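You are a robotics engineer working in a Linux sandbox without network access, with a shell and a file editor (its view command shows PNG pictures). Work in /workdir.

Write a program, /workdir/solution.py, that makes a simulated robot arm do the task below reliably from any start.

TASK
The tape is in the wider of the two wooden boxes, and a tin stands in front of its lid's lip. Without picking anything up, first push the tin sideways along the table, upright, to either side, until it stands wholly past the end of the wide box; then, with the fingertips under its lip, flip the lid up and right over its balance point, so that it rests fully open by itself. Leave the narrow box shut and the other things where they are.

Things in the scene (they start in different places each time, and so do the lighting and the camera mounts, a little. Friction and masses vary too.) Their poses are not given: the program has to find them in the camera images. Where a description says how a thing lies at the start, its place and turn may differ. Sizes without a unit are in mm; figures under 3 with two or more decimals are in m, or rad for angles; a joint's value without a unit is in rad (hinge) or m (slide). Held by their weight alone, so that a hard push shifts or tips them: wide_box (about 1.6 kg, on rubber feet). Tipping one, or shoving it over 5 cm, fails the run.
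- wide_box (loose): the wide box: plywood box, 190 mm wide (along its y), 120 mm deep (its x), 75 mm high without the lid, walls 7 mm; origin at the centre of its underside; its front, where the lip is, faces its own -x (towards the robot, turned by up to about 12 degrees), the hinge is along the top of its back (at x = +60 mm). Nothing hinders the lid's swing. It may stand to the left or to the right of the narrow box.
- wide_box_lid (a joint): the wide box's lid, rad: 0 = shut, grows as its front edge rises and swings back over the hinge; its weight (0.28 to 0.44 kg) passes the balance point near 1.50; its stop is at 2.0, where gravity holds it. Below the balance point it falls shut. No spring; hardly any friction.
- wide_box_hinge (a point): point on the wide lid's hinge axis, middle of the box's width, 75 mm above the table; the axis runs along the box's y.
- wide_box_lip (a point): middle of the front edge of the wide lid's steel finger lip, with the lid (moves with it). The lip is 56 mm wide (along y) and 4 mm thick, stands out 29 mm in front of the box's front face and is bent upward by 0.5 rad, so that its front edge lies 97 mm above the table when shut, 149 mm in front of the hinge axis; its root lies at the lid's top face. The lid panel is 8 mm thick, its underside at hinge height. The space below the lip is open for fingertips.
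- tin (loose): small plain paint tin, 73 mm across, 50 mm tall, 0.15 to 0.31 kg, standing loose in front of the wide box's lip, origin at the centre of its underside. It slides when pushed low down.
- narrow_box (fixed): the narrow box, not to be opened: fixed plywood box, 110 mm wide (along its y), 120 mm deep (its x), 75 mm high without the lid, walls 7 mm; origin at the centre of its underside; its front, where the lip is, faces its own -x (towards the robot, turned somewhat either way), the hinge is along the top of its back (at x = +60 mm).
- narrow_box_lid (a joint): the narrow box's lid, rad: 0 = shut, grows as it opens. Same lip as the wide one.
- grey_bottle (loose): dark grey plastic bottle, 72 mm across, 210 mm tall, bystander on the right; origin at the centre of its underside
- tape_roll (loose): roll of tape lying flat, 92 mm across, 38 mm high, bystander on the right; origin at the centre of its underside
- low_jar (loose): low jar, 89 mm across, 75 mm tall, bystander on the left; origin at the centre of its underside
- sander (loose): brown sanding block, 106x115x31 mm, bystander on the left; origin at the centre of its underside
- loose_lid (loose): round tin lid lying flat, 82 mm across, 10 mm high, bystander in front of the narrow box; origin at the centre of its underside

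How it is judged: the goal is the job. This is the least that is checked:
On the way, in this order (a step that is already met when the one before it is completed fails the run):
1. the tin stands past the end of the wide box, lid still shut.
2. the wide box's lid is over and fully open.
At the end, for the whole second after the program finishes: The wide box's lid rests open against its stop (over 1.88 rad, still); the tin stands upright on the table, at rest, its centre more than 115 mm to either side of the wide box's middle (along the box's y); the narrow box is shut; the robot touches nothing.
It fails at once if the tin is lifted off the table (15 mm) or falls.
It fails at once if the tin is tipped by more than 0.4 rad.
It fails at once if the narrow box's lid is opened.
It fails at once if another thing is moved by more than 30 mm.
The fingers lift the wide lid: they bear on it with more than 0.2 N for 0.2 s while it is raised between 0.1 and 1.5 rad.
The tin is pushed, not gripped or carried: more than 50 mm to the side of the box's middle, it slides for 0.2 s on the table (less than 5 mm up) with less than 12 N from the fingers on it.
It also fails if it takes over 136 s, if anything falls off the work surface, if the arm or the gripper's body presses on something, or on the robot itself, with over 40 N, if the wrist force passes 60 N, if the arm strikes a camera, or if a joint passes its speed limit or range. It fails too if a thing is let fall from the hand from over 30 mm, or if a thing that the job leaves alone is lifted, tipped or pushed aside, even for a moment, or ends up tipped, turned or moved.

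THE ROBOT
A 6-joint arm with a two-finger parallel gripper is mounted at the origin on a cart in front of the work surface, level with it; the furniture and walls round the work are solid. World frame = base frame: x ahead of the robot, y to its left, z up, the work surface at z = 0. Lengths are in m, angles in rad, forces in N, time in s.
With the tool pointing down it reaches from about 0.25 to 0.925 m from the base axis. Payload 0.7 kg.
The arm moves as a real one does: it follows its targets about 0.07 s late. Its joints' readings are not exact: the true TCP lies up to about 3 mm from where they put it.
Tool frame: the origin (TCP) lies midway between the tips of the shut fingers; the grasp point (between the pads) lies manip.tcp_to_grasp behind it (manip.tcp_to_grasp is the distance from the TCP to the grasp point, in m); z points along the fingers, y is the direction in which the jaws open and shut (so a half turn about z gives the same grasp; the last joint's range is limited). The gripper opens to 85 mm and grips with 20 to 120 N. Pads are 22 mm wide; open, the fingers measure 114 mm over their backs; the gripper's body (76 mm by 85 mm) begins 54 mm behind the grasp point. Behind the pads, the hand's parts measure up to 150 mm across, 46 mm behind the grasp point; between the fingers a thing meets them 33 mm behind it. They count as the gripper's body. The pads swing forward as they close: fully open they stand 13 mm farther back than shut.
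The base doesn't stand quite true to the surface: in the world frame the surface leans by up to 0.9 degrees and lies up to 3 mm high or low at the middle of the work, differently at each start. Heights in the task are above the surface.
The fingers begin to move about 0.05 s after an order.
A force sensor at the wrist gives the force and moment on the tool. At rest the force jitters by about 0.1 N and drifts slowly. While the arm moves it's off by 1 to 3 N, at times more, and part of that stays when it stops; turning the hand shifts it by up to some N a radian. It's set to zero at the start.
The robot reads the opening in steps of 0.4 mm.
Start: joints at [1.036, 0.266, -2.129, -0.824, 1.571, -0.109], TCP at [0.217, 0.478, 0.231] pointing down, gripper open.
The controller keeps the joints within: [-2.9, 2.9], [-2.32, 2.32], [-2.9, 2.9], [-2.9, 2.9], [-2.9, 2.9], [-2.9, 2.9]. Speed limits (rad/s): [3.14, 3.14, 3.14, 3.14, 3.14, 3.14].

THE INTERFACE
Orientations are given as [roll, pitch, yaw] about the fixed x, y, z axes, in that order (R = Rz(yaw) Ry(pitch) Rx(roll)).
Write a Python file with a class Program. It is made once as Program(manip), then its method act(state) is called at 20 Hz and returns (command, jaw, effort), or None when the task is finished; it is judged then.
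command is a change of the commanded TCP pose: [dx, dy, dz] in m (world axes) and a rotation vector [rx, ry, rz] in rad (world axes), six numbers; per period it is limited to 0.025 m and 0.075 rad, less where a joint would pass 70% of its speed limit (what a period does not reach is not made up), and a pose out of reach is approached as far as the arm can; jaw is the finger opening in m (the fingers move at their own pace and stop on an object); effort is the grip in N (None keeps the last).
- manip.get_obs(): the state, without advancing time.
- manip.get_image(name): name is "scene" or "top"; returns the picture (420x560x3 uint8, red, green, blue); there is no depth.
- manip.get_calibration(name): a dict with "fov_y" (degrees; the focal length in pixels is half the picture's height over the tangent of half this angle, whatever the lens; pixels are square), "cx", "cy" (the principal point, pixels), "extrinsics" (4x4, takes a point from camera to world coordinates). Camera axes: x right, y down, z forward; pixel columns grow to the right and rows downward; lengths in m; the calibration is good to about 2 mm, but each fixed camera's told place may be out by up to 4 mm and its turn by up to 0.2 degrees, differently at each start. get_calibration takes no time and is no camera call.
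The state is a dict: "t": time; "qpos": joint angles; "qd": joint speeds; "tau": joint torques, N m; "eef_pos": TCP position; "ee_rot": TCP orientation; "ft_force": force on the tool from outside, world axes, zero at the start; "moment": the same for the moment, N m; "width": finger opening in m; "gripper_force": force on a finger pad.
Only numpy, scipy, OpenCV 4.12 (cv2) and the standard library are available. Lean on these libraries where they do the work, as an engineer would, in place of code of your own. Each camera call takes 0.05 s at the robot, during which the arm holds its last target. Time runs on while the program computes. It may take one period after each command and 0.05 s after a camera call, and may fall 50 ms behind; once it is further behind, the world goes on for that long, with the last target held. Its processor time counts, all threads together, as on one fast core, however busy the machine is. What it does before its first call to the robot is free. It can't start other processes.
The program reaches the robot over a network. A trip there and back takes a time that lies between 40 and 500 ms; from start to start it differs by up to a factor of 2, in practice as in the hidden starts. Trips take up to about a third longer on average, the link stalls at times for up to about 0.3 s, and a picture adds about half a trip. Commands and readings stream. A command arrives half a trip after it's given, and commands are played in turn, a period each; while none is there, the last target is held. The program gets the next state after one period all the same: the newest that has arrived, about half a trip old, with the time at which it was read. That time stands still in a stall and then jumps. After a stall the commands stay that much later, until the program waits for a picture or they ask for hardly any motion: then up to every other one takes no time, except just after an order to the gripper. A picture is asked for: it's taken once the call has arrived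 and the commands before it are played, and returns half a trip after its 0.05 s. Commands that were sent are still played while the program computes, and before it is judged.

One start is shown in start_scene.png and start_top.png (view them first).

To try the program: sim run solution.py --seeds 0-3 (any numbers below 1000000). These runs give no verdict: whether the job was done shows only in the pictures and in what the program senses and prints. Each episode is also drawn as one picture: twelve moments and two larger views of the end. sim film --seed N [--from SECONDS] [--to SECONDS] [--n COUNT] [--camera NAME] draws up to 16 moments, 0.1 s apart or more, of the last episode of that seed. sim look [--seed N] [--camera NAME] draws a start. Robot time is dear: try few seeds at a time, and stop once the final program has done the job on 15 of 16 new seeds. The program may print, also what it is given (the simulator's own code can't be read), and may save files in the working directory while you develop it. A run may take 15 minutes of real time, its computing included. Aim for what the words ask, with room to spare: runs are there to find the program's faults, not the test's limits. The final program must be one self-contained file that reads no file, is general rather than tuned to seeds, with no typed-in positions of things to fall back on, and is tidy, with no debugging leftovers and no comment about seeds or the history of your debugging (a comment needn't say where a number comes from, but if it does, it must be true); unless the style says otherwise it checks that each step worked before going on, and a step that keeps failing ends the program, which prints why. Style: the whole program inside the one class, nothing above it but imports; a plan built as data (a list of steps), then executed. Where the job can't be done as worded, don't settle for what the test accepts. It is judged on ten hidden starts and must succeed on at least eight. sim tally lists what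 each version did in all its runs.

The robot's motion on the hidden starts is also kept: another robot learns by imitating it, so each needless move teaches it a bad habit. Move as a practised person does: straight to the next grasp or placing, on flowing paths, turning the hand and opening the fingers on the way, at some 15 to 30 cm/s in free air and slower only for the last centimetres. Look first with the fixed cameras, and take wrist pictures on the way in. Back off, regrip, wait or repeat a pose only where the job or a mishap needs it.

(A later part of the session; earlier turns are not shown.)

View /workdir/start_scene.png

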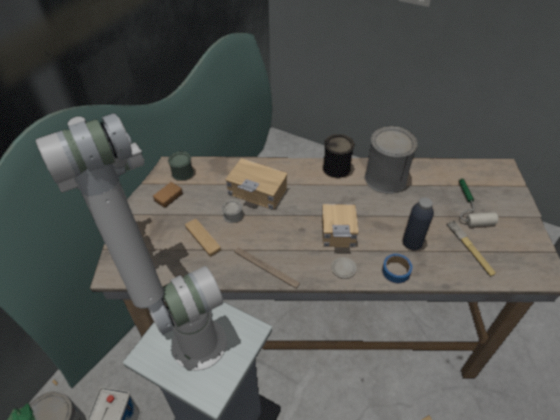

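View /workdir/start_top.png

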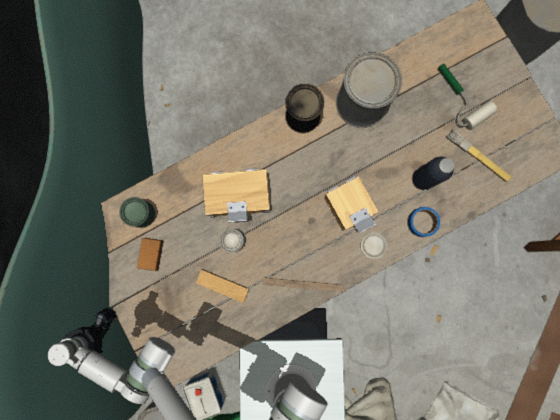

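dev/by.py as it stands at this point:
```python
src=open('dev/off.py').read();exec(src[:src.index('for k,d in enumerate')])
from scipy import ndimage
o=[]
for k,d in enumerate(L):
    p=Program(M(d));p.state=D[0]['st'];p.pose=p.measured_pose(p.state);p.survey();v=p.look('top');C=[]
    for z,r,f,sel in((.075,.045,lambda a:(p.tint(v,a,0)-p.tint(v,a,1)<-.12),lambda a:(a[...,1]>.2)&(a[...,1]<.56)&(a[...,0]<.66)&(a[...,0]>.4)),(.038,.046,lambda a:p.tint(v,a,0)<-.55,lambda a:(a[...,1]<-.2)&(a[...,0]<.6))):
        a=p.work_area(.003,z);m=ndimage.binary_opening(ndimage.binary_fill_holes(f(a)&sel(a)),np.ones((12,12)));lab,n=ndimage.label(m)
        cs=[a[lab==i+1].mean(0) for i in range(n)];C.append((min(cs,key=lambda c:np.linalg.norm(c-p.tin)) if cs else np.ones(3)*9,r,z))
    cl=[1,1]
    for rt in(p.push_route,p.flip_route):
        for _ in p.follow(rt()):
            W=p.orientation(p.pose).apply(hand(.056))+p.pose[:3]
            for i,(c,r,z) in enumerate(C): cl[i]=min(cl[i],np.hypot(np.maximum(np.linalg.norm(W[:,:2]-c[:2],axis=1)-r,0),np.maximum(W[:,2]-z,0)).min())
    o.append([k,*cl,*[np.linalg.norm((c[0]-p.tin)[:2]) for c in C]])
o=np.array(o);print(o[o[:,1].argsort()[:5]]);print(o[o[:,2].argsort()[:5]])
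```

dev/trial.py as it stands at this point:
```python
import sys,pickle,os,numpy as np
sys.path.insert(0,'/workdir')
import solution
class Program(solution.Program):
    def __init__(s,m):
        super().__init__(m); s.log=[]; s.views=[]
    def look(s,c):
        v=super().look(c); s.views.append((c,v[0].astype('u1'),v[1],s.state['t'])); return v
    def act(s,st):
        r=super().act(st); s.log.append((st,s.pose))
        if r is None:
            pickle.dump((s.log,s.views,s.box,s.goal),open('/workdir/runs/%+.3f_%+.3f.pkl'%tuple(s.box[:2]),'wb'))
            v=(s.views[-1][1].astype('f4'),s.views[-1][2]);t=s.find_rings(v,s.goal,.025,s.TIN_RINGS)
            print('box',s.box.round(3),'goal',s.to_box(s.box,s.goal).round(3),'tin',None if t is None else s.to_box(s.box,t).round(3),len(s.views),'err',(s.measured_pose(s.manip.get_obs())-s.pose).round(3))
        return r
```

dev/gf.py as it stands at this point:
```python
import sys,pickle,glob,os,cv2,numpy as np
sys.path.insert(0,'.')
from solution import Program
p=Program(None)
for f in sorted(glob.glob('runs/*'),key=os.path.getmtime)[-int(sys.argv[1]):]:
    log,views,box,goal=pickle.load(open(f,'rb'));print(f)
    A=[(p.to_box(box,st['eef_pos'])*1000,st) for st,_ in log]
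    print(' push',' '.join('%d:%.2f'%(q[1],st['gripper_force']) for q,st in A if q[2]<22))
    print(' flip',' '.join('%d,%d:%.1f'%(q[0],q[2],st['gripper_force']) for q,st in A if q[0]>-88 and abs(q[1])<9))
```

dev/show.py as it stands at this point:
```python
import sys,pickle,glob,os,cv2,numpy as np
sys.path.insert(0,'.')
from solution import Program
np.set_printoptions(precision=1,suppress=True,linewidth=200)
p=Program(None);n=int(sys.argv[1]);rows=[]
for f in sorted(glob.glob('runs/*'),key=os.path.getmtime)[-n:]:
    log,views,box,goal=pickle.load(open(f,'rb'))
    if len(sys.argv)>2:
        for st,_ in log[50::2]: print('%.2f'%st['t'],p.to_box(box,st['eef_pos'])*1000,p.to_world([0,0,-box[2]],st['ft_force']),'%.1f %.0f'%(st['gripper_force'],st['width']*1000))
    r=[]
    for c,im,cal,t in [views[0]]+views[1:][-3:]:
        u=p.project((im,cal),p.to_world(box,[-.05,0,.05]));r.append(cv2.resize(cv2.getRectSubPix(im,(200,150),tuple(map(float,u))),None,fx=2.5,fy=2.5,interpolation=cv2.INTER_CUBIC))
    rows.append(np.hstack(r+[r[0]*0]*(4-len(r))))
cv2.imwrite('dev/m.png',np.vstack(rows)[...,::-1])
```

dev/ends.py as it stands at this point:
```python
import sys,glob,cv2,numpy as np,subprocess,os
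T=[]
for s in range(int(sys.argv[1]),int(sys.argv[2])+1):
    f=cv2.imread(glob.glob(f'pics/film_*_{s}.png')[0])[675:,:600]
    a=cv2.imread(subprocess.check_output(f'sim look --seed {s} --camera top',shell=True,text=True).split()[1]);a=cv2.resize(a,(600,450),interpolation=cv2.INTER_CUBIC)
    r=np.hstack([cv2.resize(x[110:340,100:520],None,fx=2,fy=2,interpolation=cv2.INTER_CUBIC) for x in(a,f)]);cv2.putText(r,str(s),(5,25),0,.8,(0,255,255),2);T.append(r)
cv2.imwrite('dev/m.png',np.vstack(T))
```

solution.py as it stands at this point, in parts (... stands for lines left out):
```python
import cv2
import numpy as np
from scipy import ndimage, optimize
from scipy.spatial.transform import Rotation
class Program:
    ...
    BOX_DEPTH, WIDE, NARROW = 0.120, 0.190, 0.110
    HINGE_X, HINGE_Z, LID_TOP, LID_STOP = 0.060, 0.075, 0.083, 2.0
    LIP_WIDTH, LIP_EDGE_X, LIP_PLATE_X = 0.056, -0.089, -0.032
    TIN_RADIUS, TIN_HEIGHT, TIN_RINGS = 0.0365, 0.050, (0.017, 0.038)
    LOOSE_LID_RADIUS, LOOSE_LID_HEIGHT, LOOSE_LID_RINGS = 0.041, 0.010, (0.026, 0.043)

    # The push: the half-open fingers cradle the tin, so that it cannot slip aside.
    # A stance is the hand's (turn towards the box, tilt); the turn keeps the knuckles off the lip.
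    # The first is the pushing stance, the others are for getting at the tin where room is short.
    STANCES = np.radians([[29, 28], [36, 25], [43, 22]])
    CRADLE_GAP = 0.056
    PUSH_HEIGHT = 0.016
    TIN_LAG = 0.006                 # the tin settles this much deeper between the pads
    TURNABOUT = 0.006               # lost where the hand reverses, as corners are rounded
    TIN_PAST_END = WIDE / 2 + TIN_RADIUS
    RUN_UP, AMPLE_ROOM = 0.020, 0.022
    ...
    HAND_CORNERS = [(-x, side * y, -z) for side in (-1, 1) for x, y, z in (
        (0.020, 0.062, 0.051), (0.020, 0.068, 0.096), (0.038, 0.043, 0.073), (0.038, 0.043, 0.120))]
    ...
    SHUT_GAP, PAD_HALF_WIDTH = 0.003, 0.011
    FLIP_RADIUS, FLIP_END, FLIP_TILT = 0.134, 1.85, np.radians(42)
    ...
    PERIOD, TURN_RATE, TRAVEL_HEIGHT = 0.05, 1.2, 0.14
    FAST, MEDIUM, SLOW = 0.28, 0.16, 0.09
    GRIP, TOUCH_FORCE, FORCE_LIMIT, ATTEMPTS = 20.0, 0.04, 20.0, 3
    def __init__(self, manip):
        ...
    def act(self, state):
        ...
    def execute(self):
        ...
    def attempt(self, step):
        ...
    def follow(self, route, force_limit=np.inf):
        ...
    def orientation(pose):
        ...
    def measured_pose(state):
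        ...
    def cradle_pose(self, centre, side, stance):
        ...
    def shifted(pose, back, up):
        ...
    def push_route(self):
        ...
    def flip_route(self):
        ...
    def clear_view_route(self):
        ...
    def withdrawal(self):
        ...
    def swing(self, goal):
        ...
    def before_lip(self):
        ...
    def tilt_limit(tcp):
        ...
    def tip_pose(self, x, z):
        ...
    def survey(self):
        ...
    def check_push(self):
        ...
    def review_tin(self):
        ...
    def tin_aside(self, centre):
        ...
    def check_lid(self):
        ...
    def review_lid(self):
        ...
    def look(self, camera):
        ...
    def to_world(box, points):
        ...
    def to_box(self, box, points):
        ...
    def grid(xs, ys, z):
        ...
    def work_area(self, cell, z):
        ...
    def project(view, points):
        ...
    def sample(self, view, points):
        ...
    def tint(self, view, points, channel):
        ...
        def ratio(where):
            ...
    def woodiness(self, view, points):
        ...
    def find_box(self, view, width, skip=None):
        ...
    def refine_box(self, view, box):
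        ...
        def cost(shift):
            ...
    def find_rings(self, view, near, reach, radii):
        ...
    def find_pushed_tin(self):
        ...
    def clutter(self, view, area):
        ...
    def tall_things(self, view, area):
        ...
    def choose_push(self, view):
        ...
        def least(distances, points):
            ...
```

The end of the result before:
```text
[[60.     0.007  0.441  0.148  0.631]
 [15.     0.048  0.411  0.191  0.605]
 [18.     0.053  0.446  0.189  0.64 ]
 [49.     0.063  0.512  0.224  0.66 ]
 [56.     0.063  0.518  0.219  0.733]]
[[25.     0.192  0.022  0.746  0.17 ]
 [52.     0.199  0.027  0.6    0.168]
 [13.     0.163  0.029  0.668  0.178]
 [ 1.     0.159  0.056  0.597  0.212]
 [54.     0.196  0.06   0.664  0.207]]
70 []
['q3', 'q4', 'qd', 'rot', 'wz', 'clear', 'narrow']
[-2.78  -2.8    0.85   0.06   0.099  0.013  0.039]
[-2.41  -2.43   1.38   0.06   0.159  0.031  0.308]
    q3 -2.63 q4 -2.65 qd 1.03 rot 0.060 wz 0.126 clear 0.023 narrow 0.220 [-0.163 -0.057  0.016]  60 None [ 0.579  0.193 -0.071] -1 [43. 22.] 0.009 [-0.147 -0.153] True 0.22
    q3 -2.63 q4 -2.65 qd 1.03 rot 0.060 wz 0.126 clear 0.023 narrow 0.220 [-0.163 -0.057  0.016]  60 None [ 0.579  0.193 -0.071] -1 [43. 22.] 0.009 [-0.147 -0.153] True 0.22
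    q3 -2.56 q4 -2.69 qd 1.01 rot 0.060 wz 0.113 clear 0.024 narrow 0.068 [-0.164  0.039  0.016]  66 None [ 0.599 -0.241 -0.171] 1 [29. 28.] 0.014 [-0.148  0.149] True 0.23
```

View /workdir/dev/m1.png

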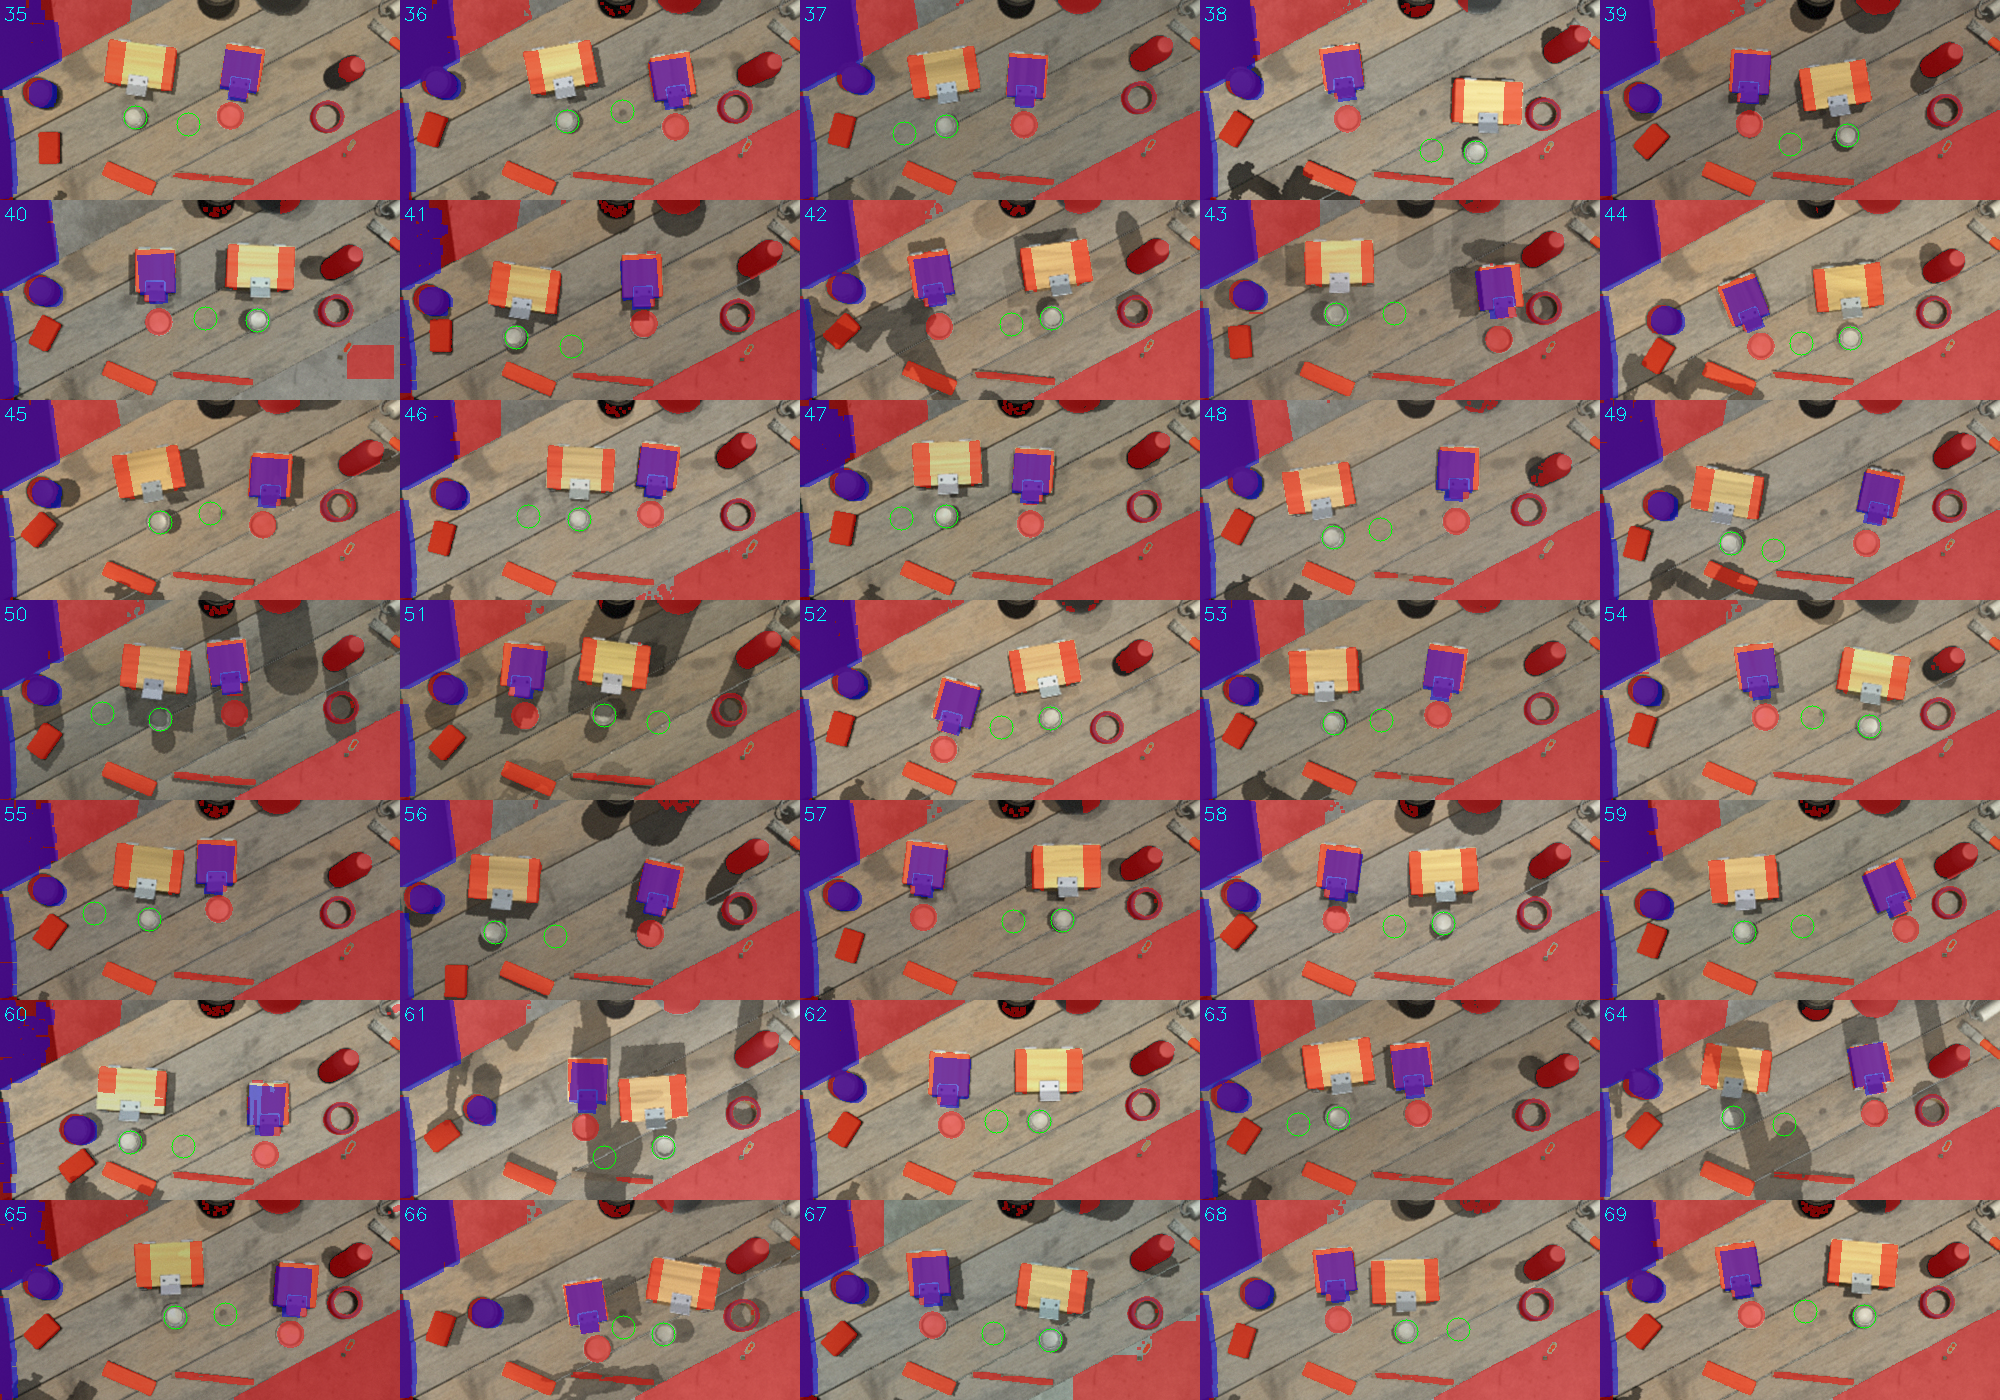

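```bash
cd /workdir; sed -i 's/\[36, 25\], \[43, 22\]/[36, 23], [43, 17]/' solution.py; python3 dev/by.py | head -2; python3 dev/off.py 1 | grep -v '29. 28' | cut -c1-200; sim run dev/trial.py --seeds 150; sim run dev/trial.py --seeds 156; python3 dev/gf.py 2 | grep -v flip; python3 dev/show.py 2; sim film --seed 150 --from 2.8 --to 7 --n 12 --camera top
```

View /workdir/dev/m.png

```text
[[60.     0.009  0.441  0.148  0.631]
 [15.     0.048  0.411  0.191  0.605]
    q3 -2.63 q4 -2.65 qd 1.03 rot 0.060 wz 0.126 clear 0.023 narrow 0.220 [-0.163 -0.044  0.016]  60 None [ 0.579  0.193 -0.071] -1 [43. 17.] 0.006 [-0.147 -0.153] True 0.22
seed 150: ran (12.36 s, 0.2 s of it while the program computed)
  peaks (forces smoothed over 0.04 s; joint_speed as a share of its limit): {'wrist_N': 2.42, 'joint_speed': 0.36}
  printed:
    Done: the tin is past the end of the wide box and the lid is open.
    box [ 0.574  0.189 -0.067] goal [-0.145 -0.154  0.05 ] tin [-0.153 -0.158  0.05 ] 2 err [0.    0.    0.    0.    0.001]
seed 150 drawn, picture: /workdir/pics/film_24_150.png
1 run
seed 156: ran (13.41 s, 0.2 s of it while the program computed)
  peaks (forces smoothed over 0.04 s; joint_speed as a share of its limit): {'wrist_N': 3.72, 'joint_speed': 0.39}
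  printed:
    Done: the tin is past the end of the wide box and the lid is open.
    box [ 0.595 -0.245 -0.169] goal [-0.148  0.149  0.05 ] tin [-0.154  0.138  0.05 ] 2 err [ 0.001  0.001 -0.     0.     0.   ]
seed 156 drawn, picture: /workdir/pics/film_25_156.png
1 run
runs/+0.574_+0.189.pkl
 push 41:0.00 34:0.00 31:1.31 26:0.05 24:0.31 20:0.26 16:0.31 12:0.25 10:0.24 8:0.22 4:0.24 0:0.38 -4:0.45 -9:0.31 -13:0.17 -17:0.33 -26:0.49 -31:0.38 -36:0.39 -40:0.42 -44:0.42 -49:0.40 -56:0.39 -61:0.41 -66:0.42 -69:0.43 -74:0.44 -78:0.45 -83:0.45 -85:0.46 -85:0.46 -85:0.46 -90:0.46 -94:0.46 -99:0.47 -113:0.49 -120:0.48 -124:0.45 -127:0.40 -129:0.21 -129:0.27 -129:0.21 -128:0.00 -124:0.00
runs/+0.595_-0.245.pkl
 push -20:0.00 -15:0.00 -11:0.00 -7:0.00 -2:0.00 1:0.00 5:0.00 9:0.00 10:0.00 12:1.09 17:0.37 22:0.29 27:0.34 37:0.46 41:0.48 46:0.48 50:0.48 56:0.47 61:0.46 64:0.45 68:0.44 72:0.42 77:0.40 82:0.37 87:0.34 91:0.31 96:0.29 99:0.28 99:0.28 103:0.27 107:0.28 111:0.26 123:0.15 125:0.12 125:0.09 124:0.00 120:0.00 114:0.00
picture: /workdir/pics/part_0_150.png
```

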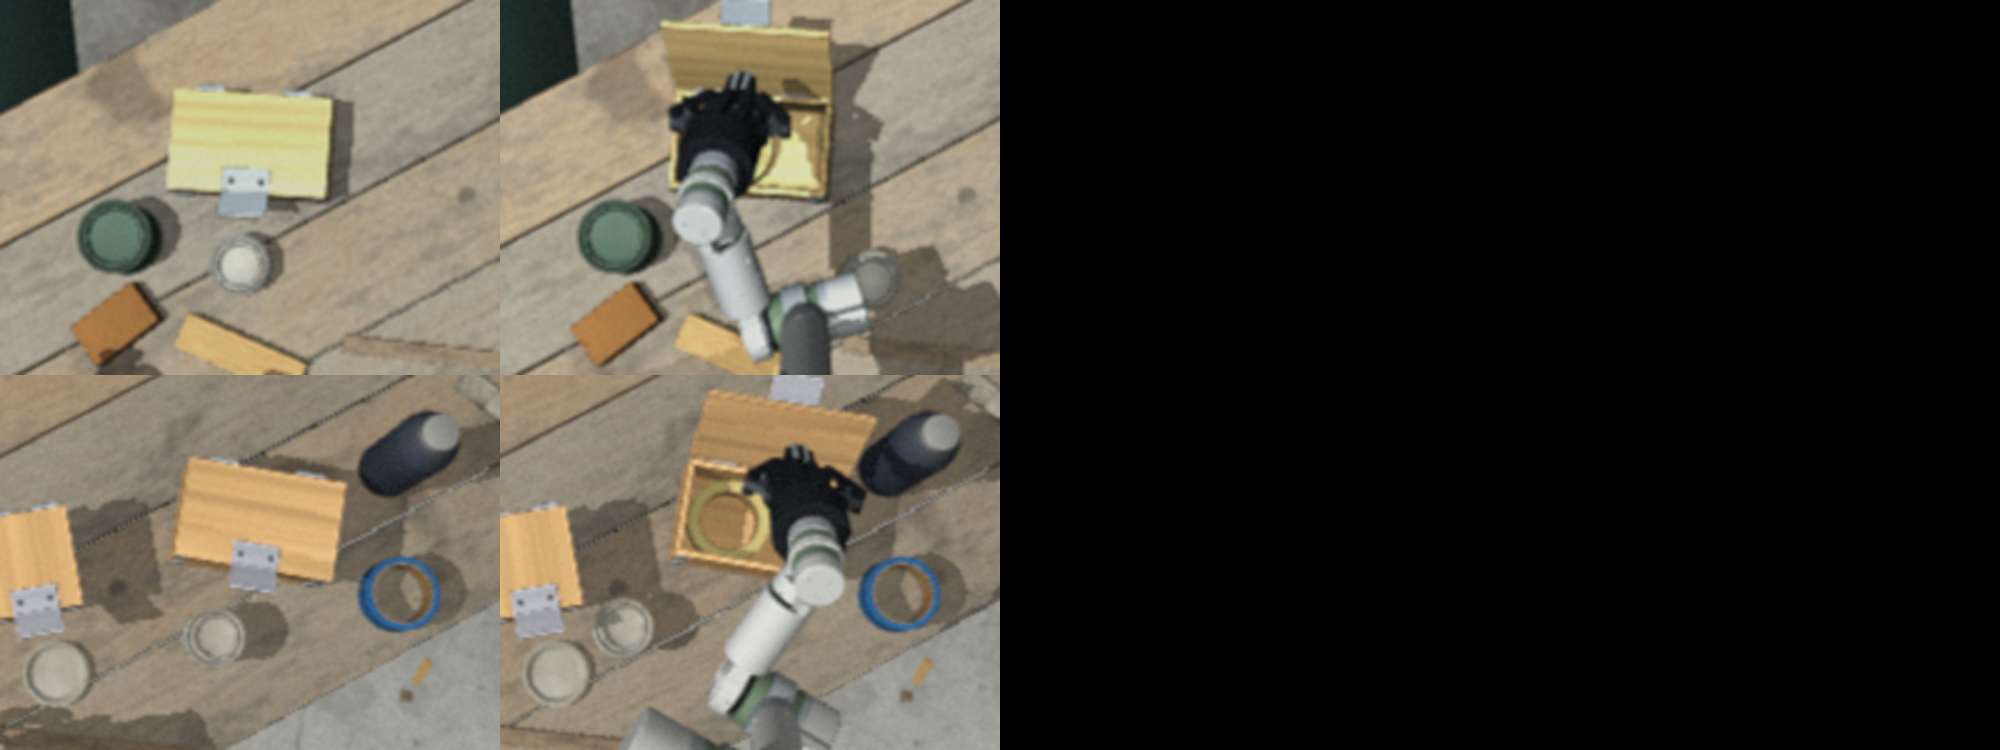

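```bash
cd /workdir; md5sum solution.py; for r in 3000-3003 3004-3007; do sim run solution.py --seeds $r | grep -v -e drawn -e printed; done
sed -i 's/fx=2,fy=2/fx=1.2,fy=1.2/; s/np.vstack(T))/np.hstack([np.vstack(T[:4]),np.vstack(T[4:])]))/' dev/ends.py; python3 dev/ends.py 3000 3007
```

View /workdir/dev/m.png

```text
b355b8c11d573d2be3c6e8864ed83ed0  solution.py
seed 3000: ran (12.88 s, 0.19 s of it while the program computed)
  peaks (forces smoothed over 0.04 s; joint_speed as a share of its limit): {'wrist_N': 2.77, 'joint_speed': 0.39}
    Done: the tin is past the end of the wide box and the lid is open.
seed 3001: ran (13.67 s, 0.19 s of it while the program computed)
  peaks (forces smoothed over 0.04 s; joint_speed as a share of its limit): {'wrist_N': 2.51, 'joint_speed': 0.4}
    Done: the tin is past the end of the wide box and the lid is open.
seed 3002: ran (13.52 s, 0.2 s of it while the program computed)
  peaks (forces smoothed over 0.04 s; joint_speed as a share of its limit): {'wrist_N': 2.67, 'joint_speed': 0.37}
    Done: the tin is past the end of the wide box and the lid is open.
seed 3003: ran (12.08 s, 0.2 s of it while the program computed)
  peaks (forces smoothed over 0.04 s; joint_speed as a share of its limit): {'wrist_N': 1.99, 'joint_speed': 0.38}
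    Done: the tin is past the end of the wide box and the lid is open.
4 run
seed 3004: ran (12.36 s, 0.23 s of it while the program computed)
  peaks (forces smoothed over 0.04 s; joint_speed as a share of its limit): {'wrist_N': 4.32, 'joint_speed': 0.35}
    Done: the tin is past the end of the wide box and the lid is open.
seed 3005: ran (13.72 s, 0.23 s of it while the program computed)
  peaks (forces smoothed over 0.04 s; joint_speed as a share of its limit): {'wrist_N': 3.06, 'joint_speed': 0.4}
    Done: the tin is past the end of the wide box and the lid is open.
seed 3006: ran (12.78 s, 0.24 s of it while the program computed)
  peaks (forces smoothed over 0.04 s; joint_speed as a share of its limit): {'wrist_N': 3.14, 'joint_speed': 0.33}
    Done: the tin is past the end of the wide box and the lid is open.
seed 3007: ran (13.93 s, 0.22 s of it while the program computed)
  peaks (forces smoothed over 0.04 s; joint_speed as a share of its limit): {'wrist_N': 2.99, 'joint_speed': 0.38}
    Done: the tin is past the end of the wide box and the lid is open.
4 run
```

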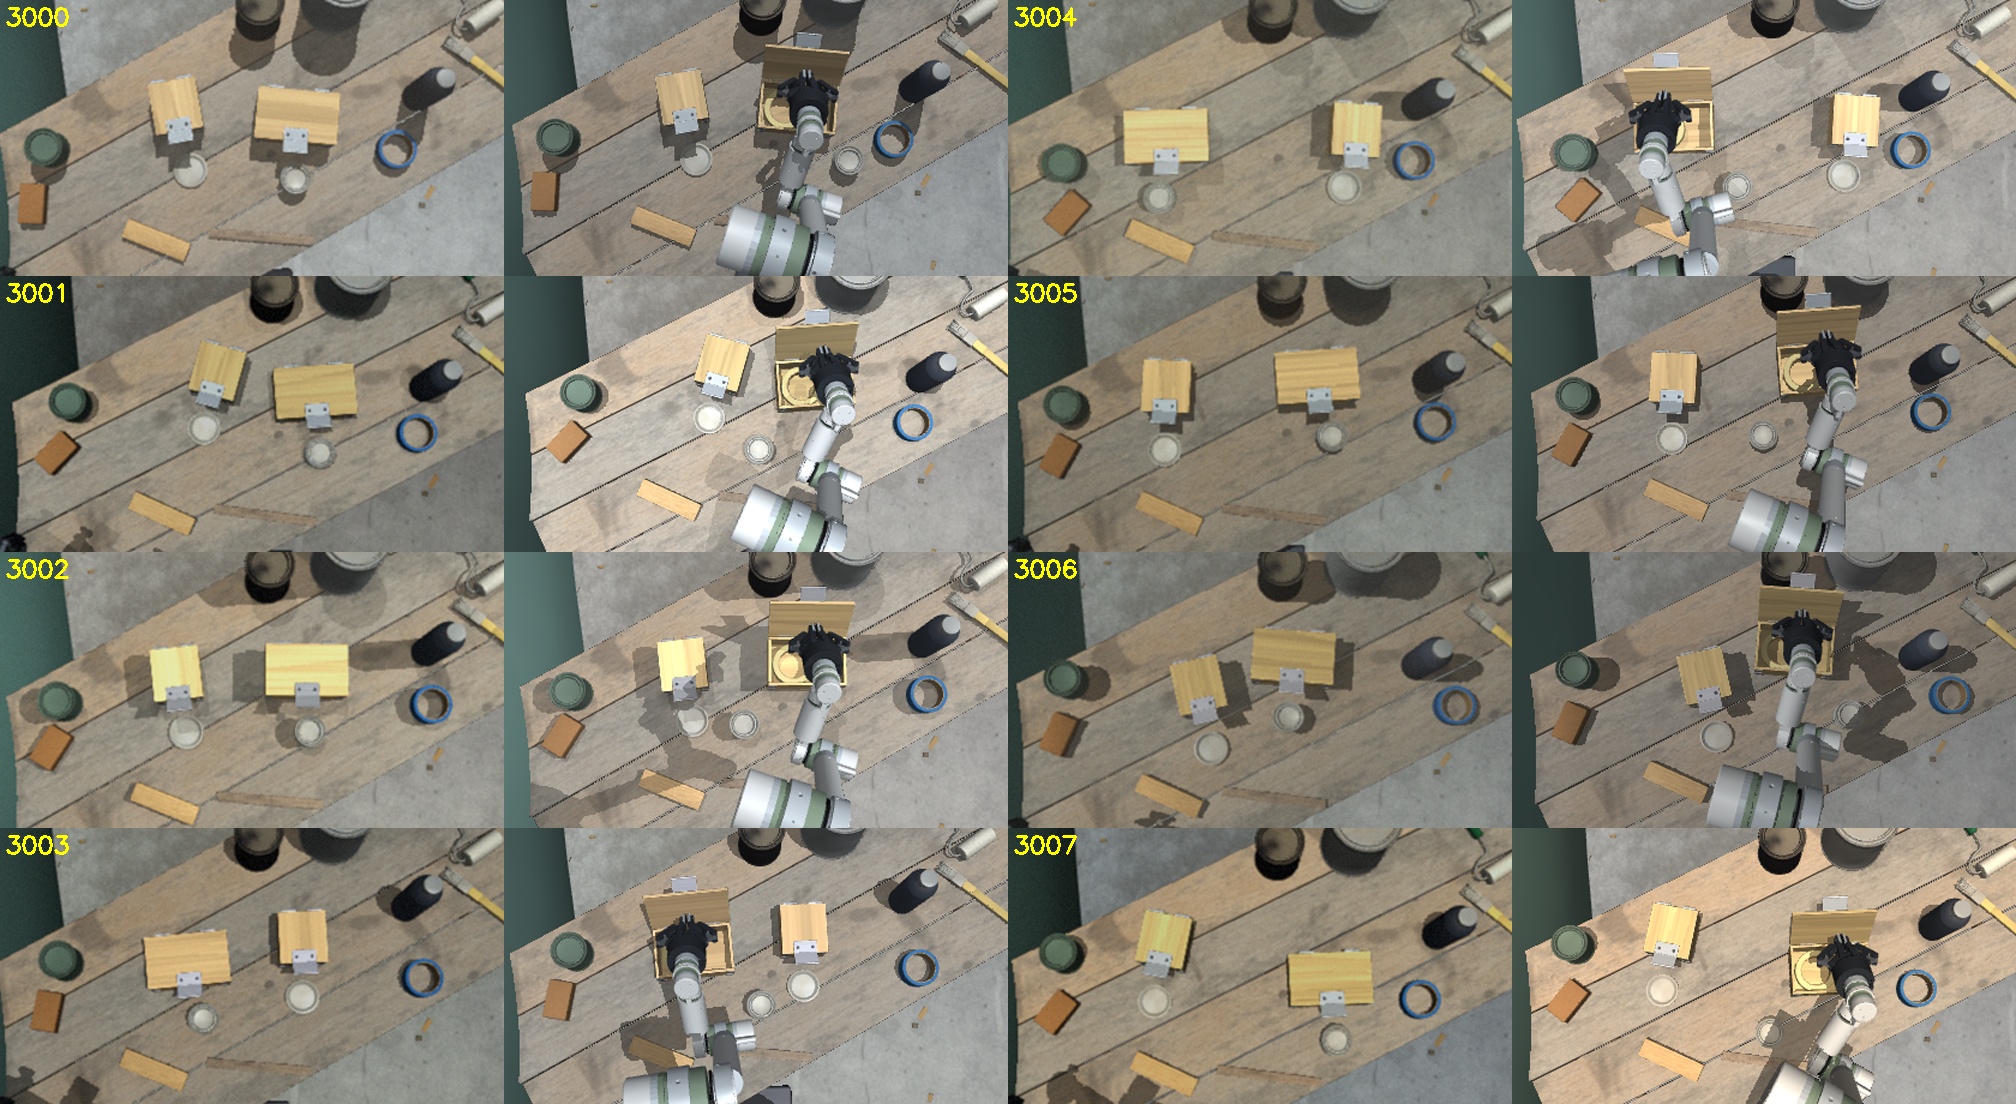

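```bash
cd /workdir; for r in 3008-3011 3012-3015; do sim run solution.py --seeds $r | grep -v -e drawn -e printed; done; python3 dev/ends.py 3008 3015
cat > dev/meas.py <<'E'
import sys,subprocess;sys.path[:0]=['dev','.']
src=open('dev/mkset.py').read();exec(src[:src.index('for fn in')])
from solution import Program
def calib(im,k0,d0):
    k,dd=kp(im)
    m=[a for a,b in cv2.BFMatcher().knnMatch(d0,dd,2) if a.distance<.85*b.distance]
    u=np.array([k0[a.queryIdx].pt for a in m]);v=np.array([k[a.trainIdx].pt for a in m]);return u,v
T=[]
for s in range(3000,3016):
    a=cv2.imread(subprocess.check_output(f'sim look --seed {s} --camera top',shell=True,text=True).split()[1])[...,::-1].copy()
    e=cv2.imread(glob.glob(f'pics/film_*_{s}.png')[0])[675:,:600,::-1].copy()
    u,v=calib(a,k0,d0);ins=[cv2.pointPolygonTest(poly,tuple(x),False)>0 for x in u];u,v=u[ins],v[ins]
    ray=np.c_[u,np.ones(len(u))]@np.linalg.inv(K).T@c['extrinsics'][:3,:3].T;o=c['extrinsics'][:3,3]
    ok,rv,tv,inl=cv2.solvePnPRansac(o-ray*(o[2]/ray[:,2:]),v,K,None,reprojectionError=1.5,iterationsCount=3000)
    M=np.eye(4);M[:3,:3]=cv2.Rodrigues(rv)[0];M[:3,3]=tv[:,0];cal=dict(c,extrinsics=np.linalg.inv(M))
    u,v=calib(e,*kp(a));H,_=cv2.findHomography(v,u,cv2.RANSAC,1.)
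    e=cv2.warpPerspective(cv2.GaussianBlur(e,(0,0),.6),H,(560,420))
    p=Program(None);p.look=lambda n:(a.astype('f4'),cal);p.survey();ve=(e.astype('f4'),cal)
    t=p.find_rings(ve,p.goal,.03,p.TIN_RINGS);l=p.find_rings(ve,p.loose_lid,.03,p.LOOSE_LID_RINGS)
    print(s,'goal %.0f'%(1000*p.tin_aside(p.goal)),'tin',None if t is None else '%.0f'%(1000*p.tin_aside(t)),'loose lid moved',None if l is None else '%.1f'%(1000*np.linalg.norm(l-p.loose_lid)))
E
python3 dev/meas.py
```

View /workdir/dev/m.png

```text
seed 3008: ran (11.58 s, 0.24 s of it while the program computed)
  peaks (forces smoothed over 0.04 s; joint_speed as a share of its limit): {'wrist_N': 3.85, 'joint_speed': 0.35}
    Done: the tin is past the end of the wide box and the lid is open.
seed 3009: ran (12.52 s, 0.22 s of it while the program computed)
  peaks (forces smoothed over 0.04 s; joint_speed as a share of its limit): {'wrist_N': 1.79, 'joint_speed': 0.35}
    Done: the tin is past the end of the wide box and the lid is open.
seed 3010: ran (12.77 s, 0.24 s of it while the program computed)
  peaks (forces smoothed over 0.04 s; joint_speed as a share of its limit): {'wrist_N': 3.64, 'joint_speed': 0.32}
    Done: the tin is past the end of the wide box and the lid is open.
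seed 3011: ran (12.83 s, 0.25 s of it while the program computed)
  peaks (forces smoothed over 0.04 s; joint_speed as a share of its limit): {'wrist_N': 4.49, 'joint_speed': 0.36}
    Done: the tin is past the end of the wide box and the lid is open.
4 run
seed 3012: ran (13.18 s, 0.24 s of it while the program computed)
  peaks (forces smoothed over 0.04 s; joint_speed as a share of its limit): {'wrist_N': 5.71, 'joint_speed': 0.35}
    Done: the tin is past the end of the wide box and the lid is open.
seed 3013: ran (13.65 s, 0.23 s of it while the program computed)
  peaks (forces smoothed over 0.04 s; joint_speed as a share of its limit): {'wrist_N': 2.67, 'joint_speed': 0.37}
    Done: the tin is past the end of the wide box and the lid is open.
seed 3014: ran (13.69 s, 0.23 s of it while the program computed)
  peaks (forces smoothed over 0.04 s; joint_speed as a share of its limit): {'wrist_N': 2.72, 'joint_speed': 0.39}
    Done: the tin is past the end of the wide box and the lid is open.
seed 3015: ran (13.23 s, 0.22 s of it while the program computed)
  peaks (forces smoothed over 0.04 s; joint_speed as a share of its limit): {'wrist_N': 3.36, 'joint_speed': 0.4}
    Done: the tin is past the end of the wide box and the lid is open.
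4 run
3000 goal 154 tin 141 loose lid moved 1.5
3001 goal 154 tin 150 loose lid moved 0.0
3002 goal 154 tin 155 loose lid moved 0.0
3003 goal 154 tin 150 loose lid moved 0.0
3004 goal 154 tin 148 loose lid moved 0.0
3005 goal 154 tin 146 loose lid moved 0.0
3006 goal 154 tin 149 loose lid moved 1.5
3007 goal 154 tin 153 loose lid moved 0.0
3008 goal 153 tin 157 loose lid moved 0.0
3009 goal 154 tin 156 loose lid moved 1.5
3010 goal 149 tin 140 loose lid moved 0.0
3011 goal 154 tin 156 loose lid moved 1.5
3012 goal 153 tin 152 loose lid moved 2.1
3013 goal 153 tin 156 loose lid moved 1.5
3014 goal 154 tin 161 loose lid moved 0.0
3015 goal 154 tin 153 loose lid moved 0.0
```

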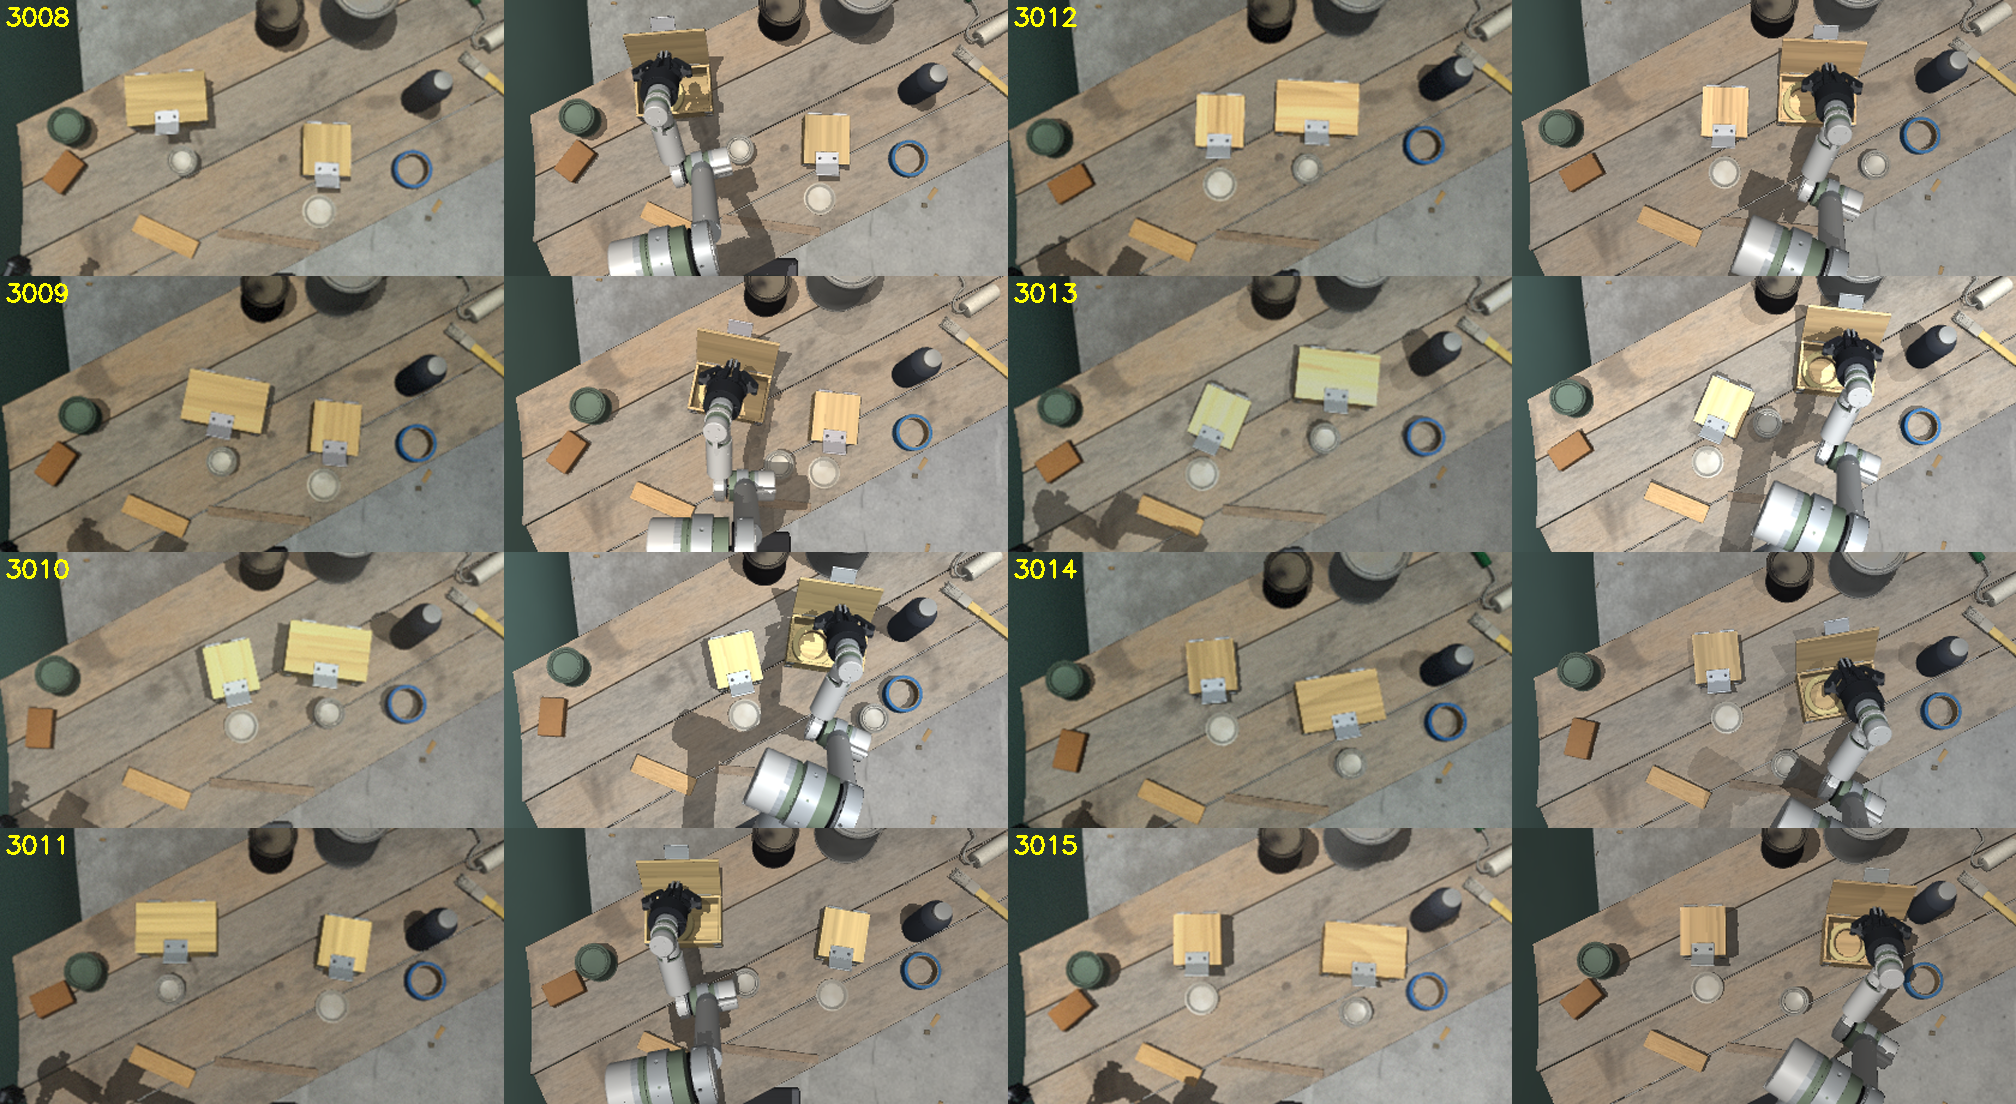

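```bash
cd /workdir; md5sum solution.py; sim tally | tail -25; grep -n -i -e seed -e 'open(' -e debug solution.py; wc -l solution.py
```

```text
b355b8c11d573d2be3c6e8864ed83ed0  solution.py
version 1, dev/grab.py: 1 runs, on seeds 0; peak wrist force 0 N, highest fall 0 mm, largest shift of a thing to be left alone 0 mm
version 2, dev/grab.py: 9 runs, on seeds 1-9; peak wrist force 0 N, highest fall 0 mm, largest shift of a thing to be left alone 0 mm
version 3, dev/kin.py: 1 runs, on seeds 0; peak wrist force 1 N, highest fall 0 mm, largest shift of a thing to be left alone 0 mm
version 4, dev/trial.py: 4 runs, on seeds 0-1,7,127; peak wrist force 8 N, highest fall 0 mm, largest shift of a thing to be left alone 0 mm
version 5, dev/trial.py: 5 runs, on seeds 107,127,150,156; peak wrist force 4 N, highest fall 0 mm, largest shift of a thing to be left alone 0 mm
version 6, dev/fault.py: 1 runs, on seeds 3; peak wrist force 4 N, highest fall 0 mm, largest shift of a thing to be left alone 0 mm
version 7, solution.py: 4 runs, on seeds 2000-2003; peak wrist force 4 N, highest fall 0 mm, largest shift of a thing to be left alone 0 mm
version 8, solution.py as it stands: 16 runs, on seeds 3000-3015; peak wrist force 6 N, highest fall 0 mm, largest shift of a thing to be left alone 0 mm
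448 solution.py
```

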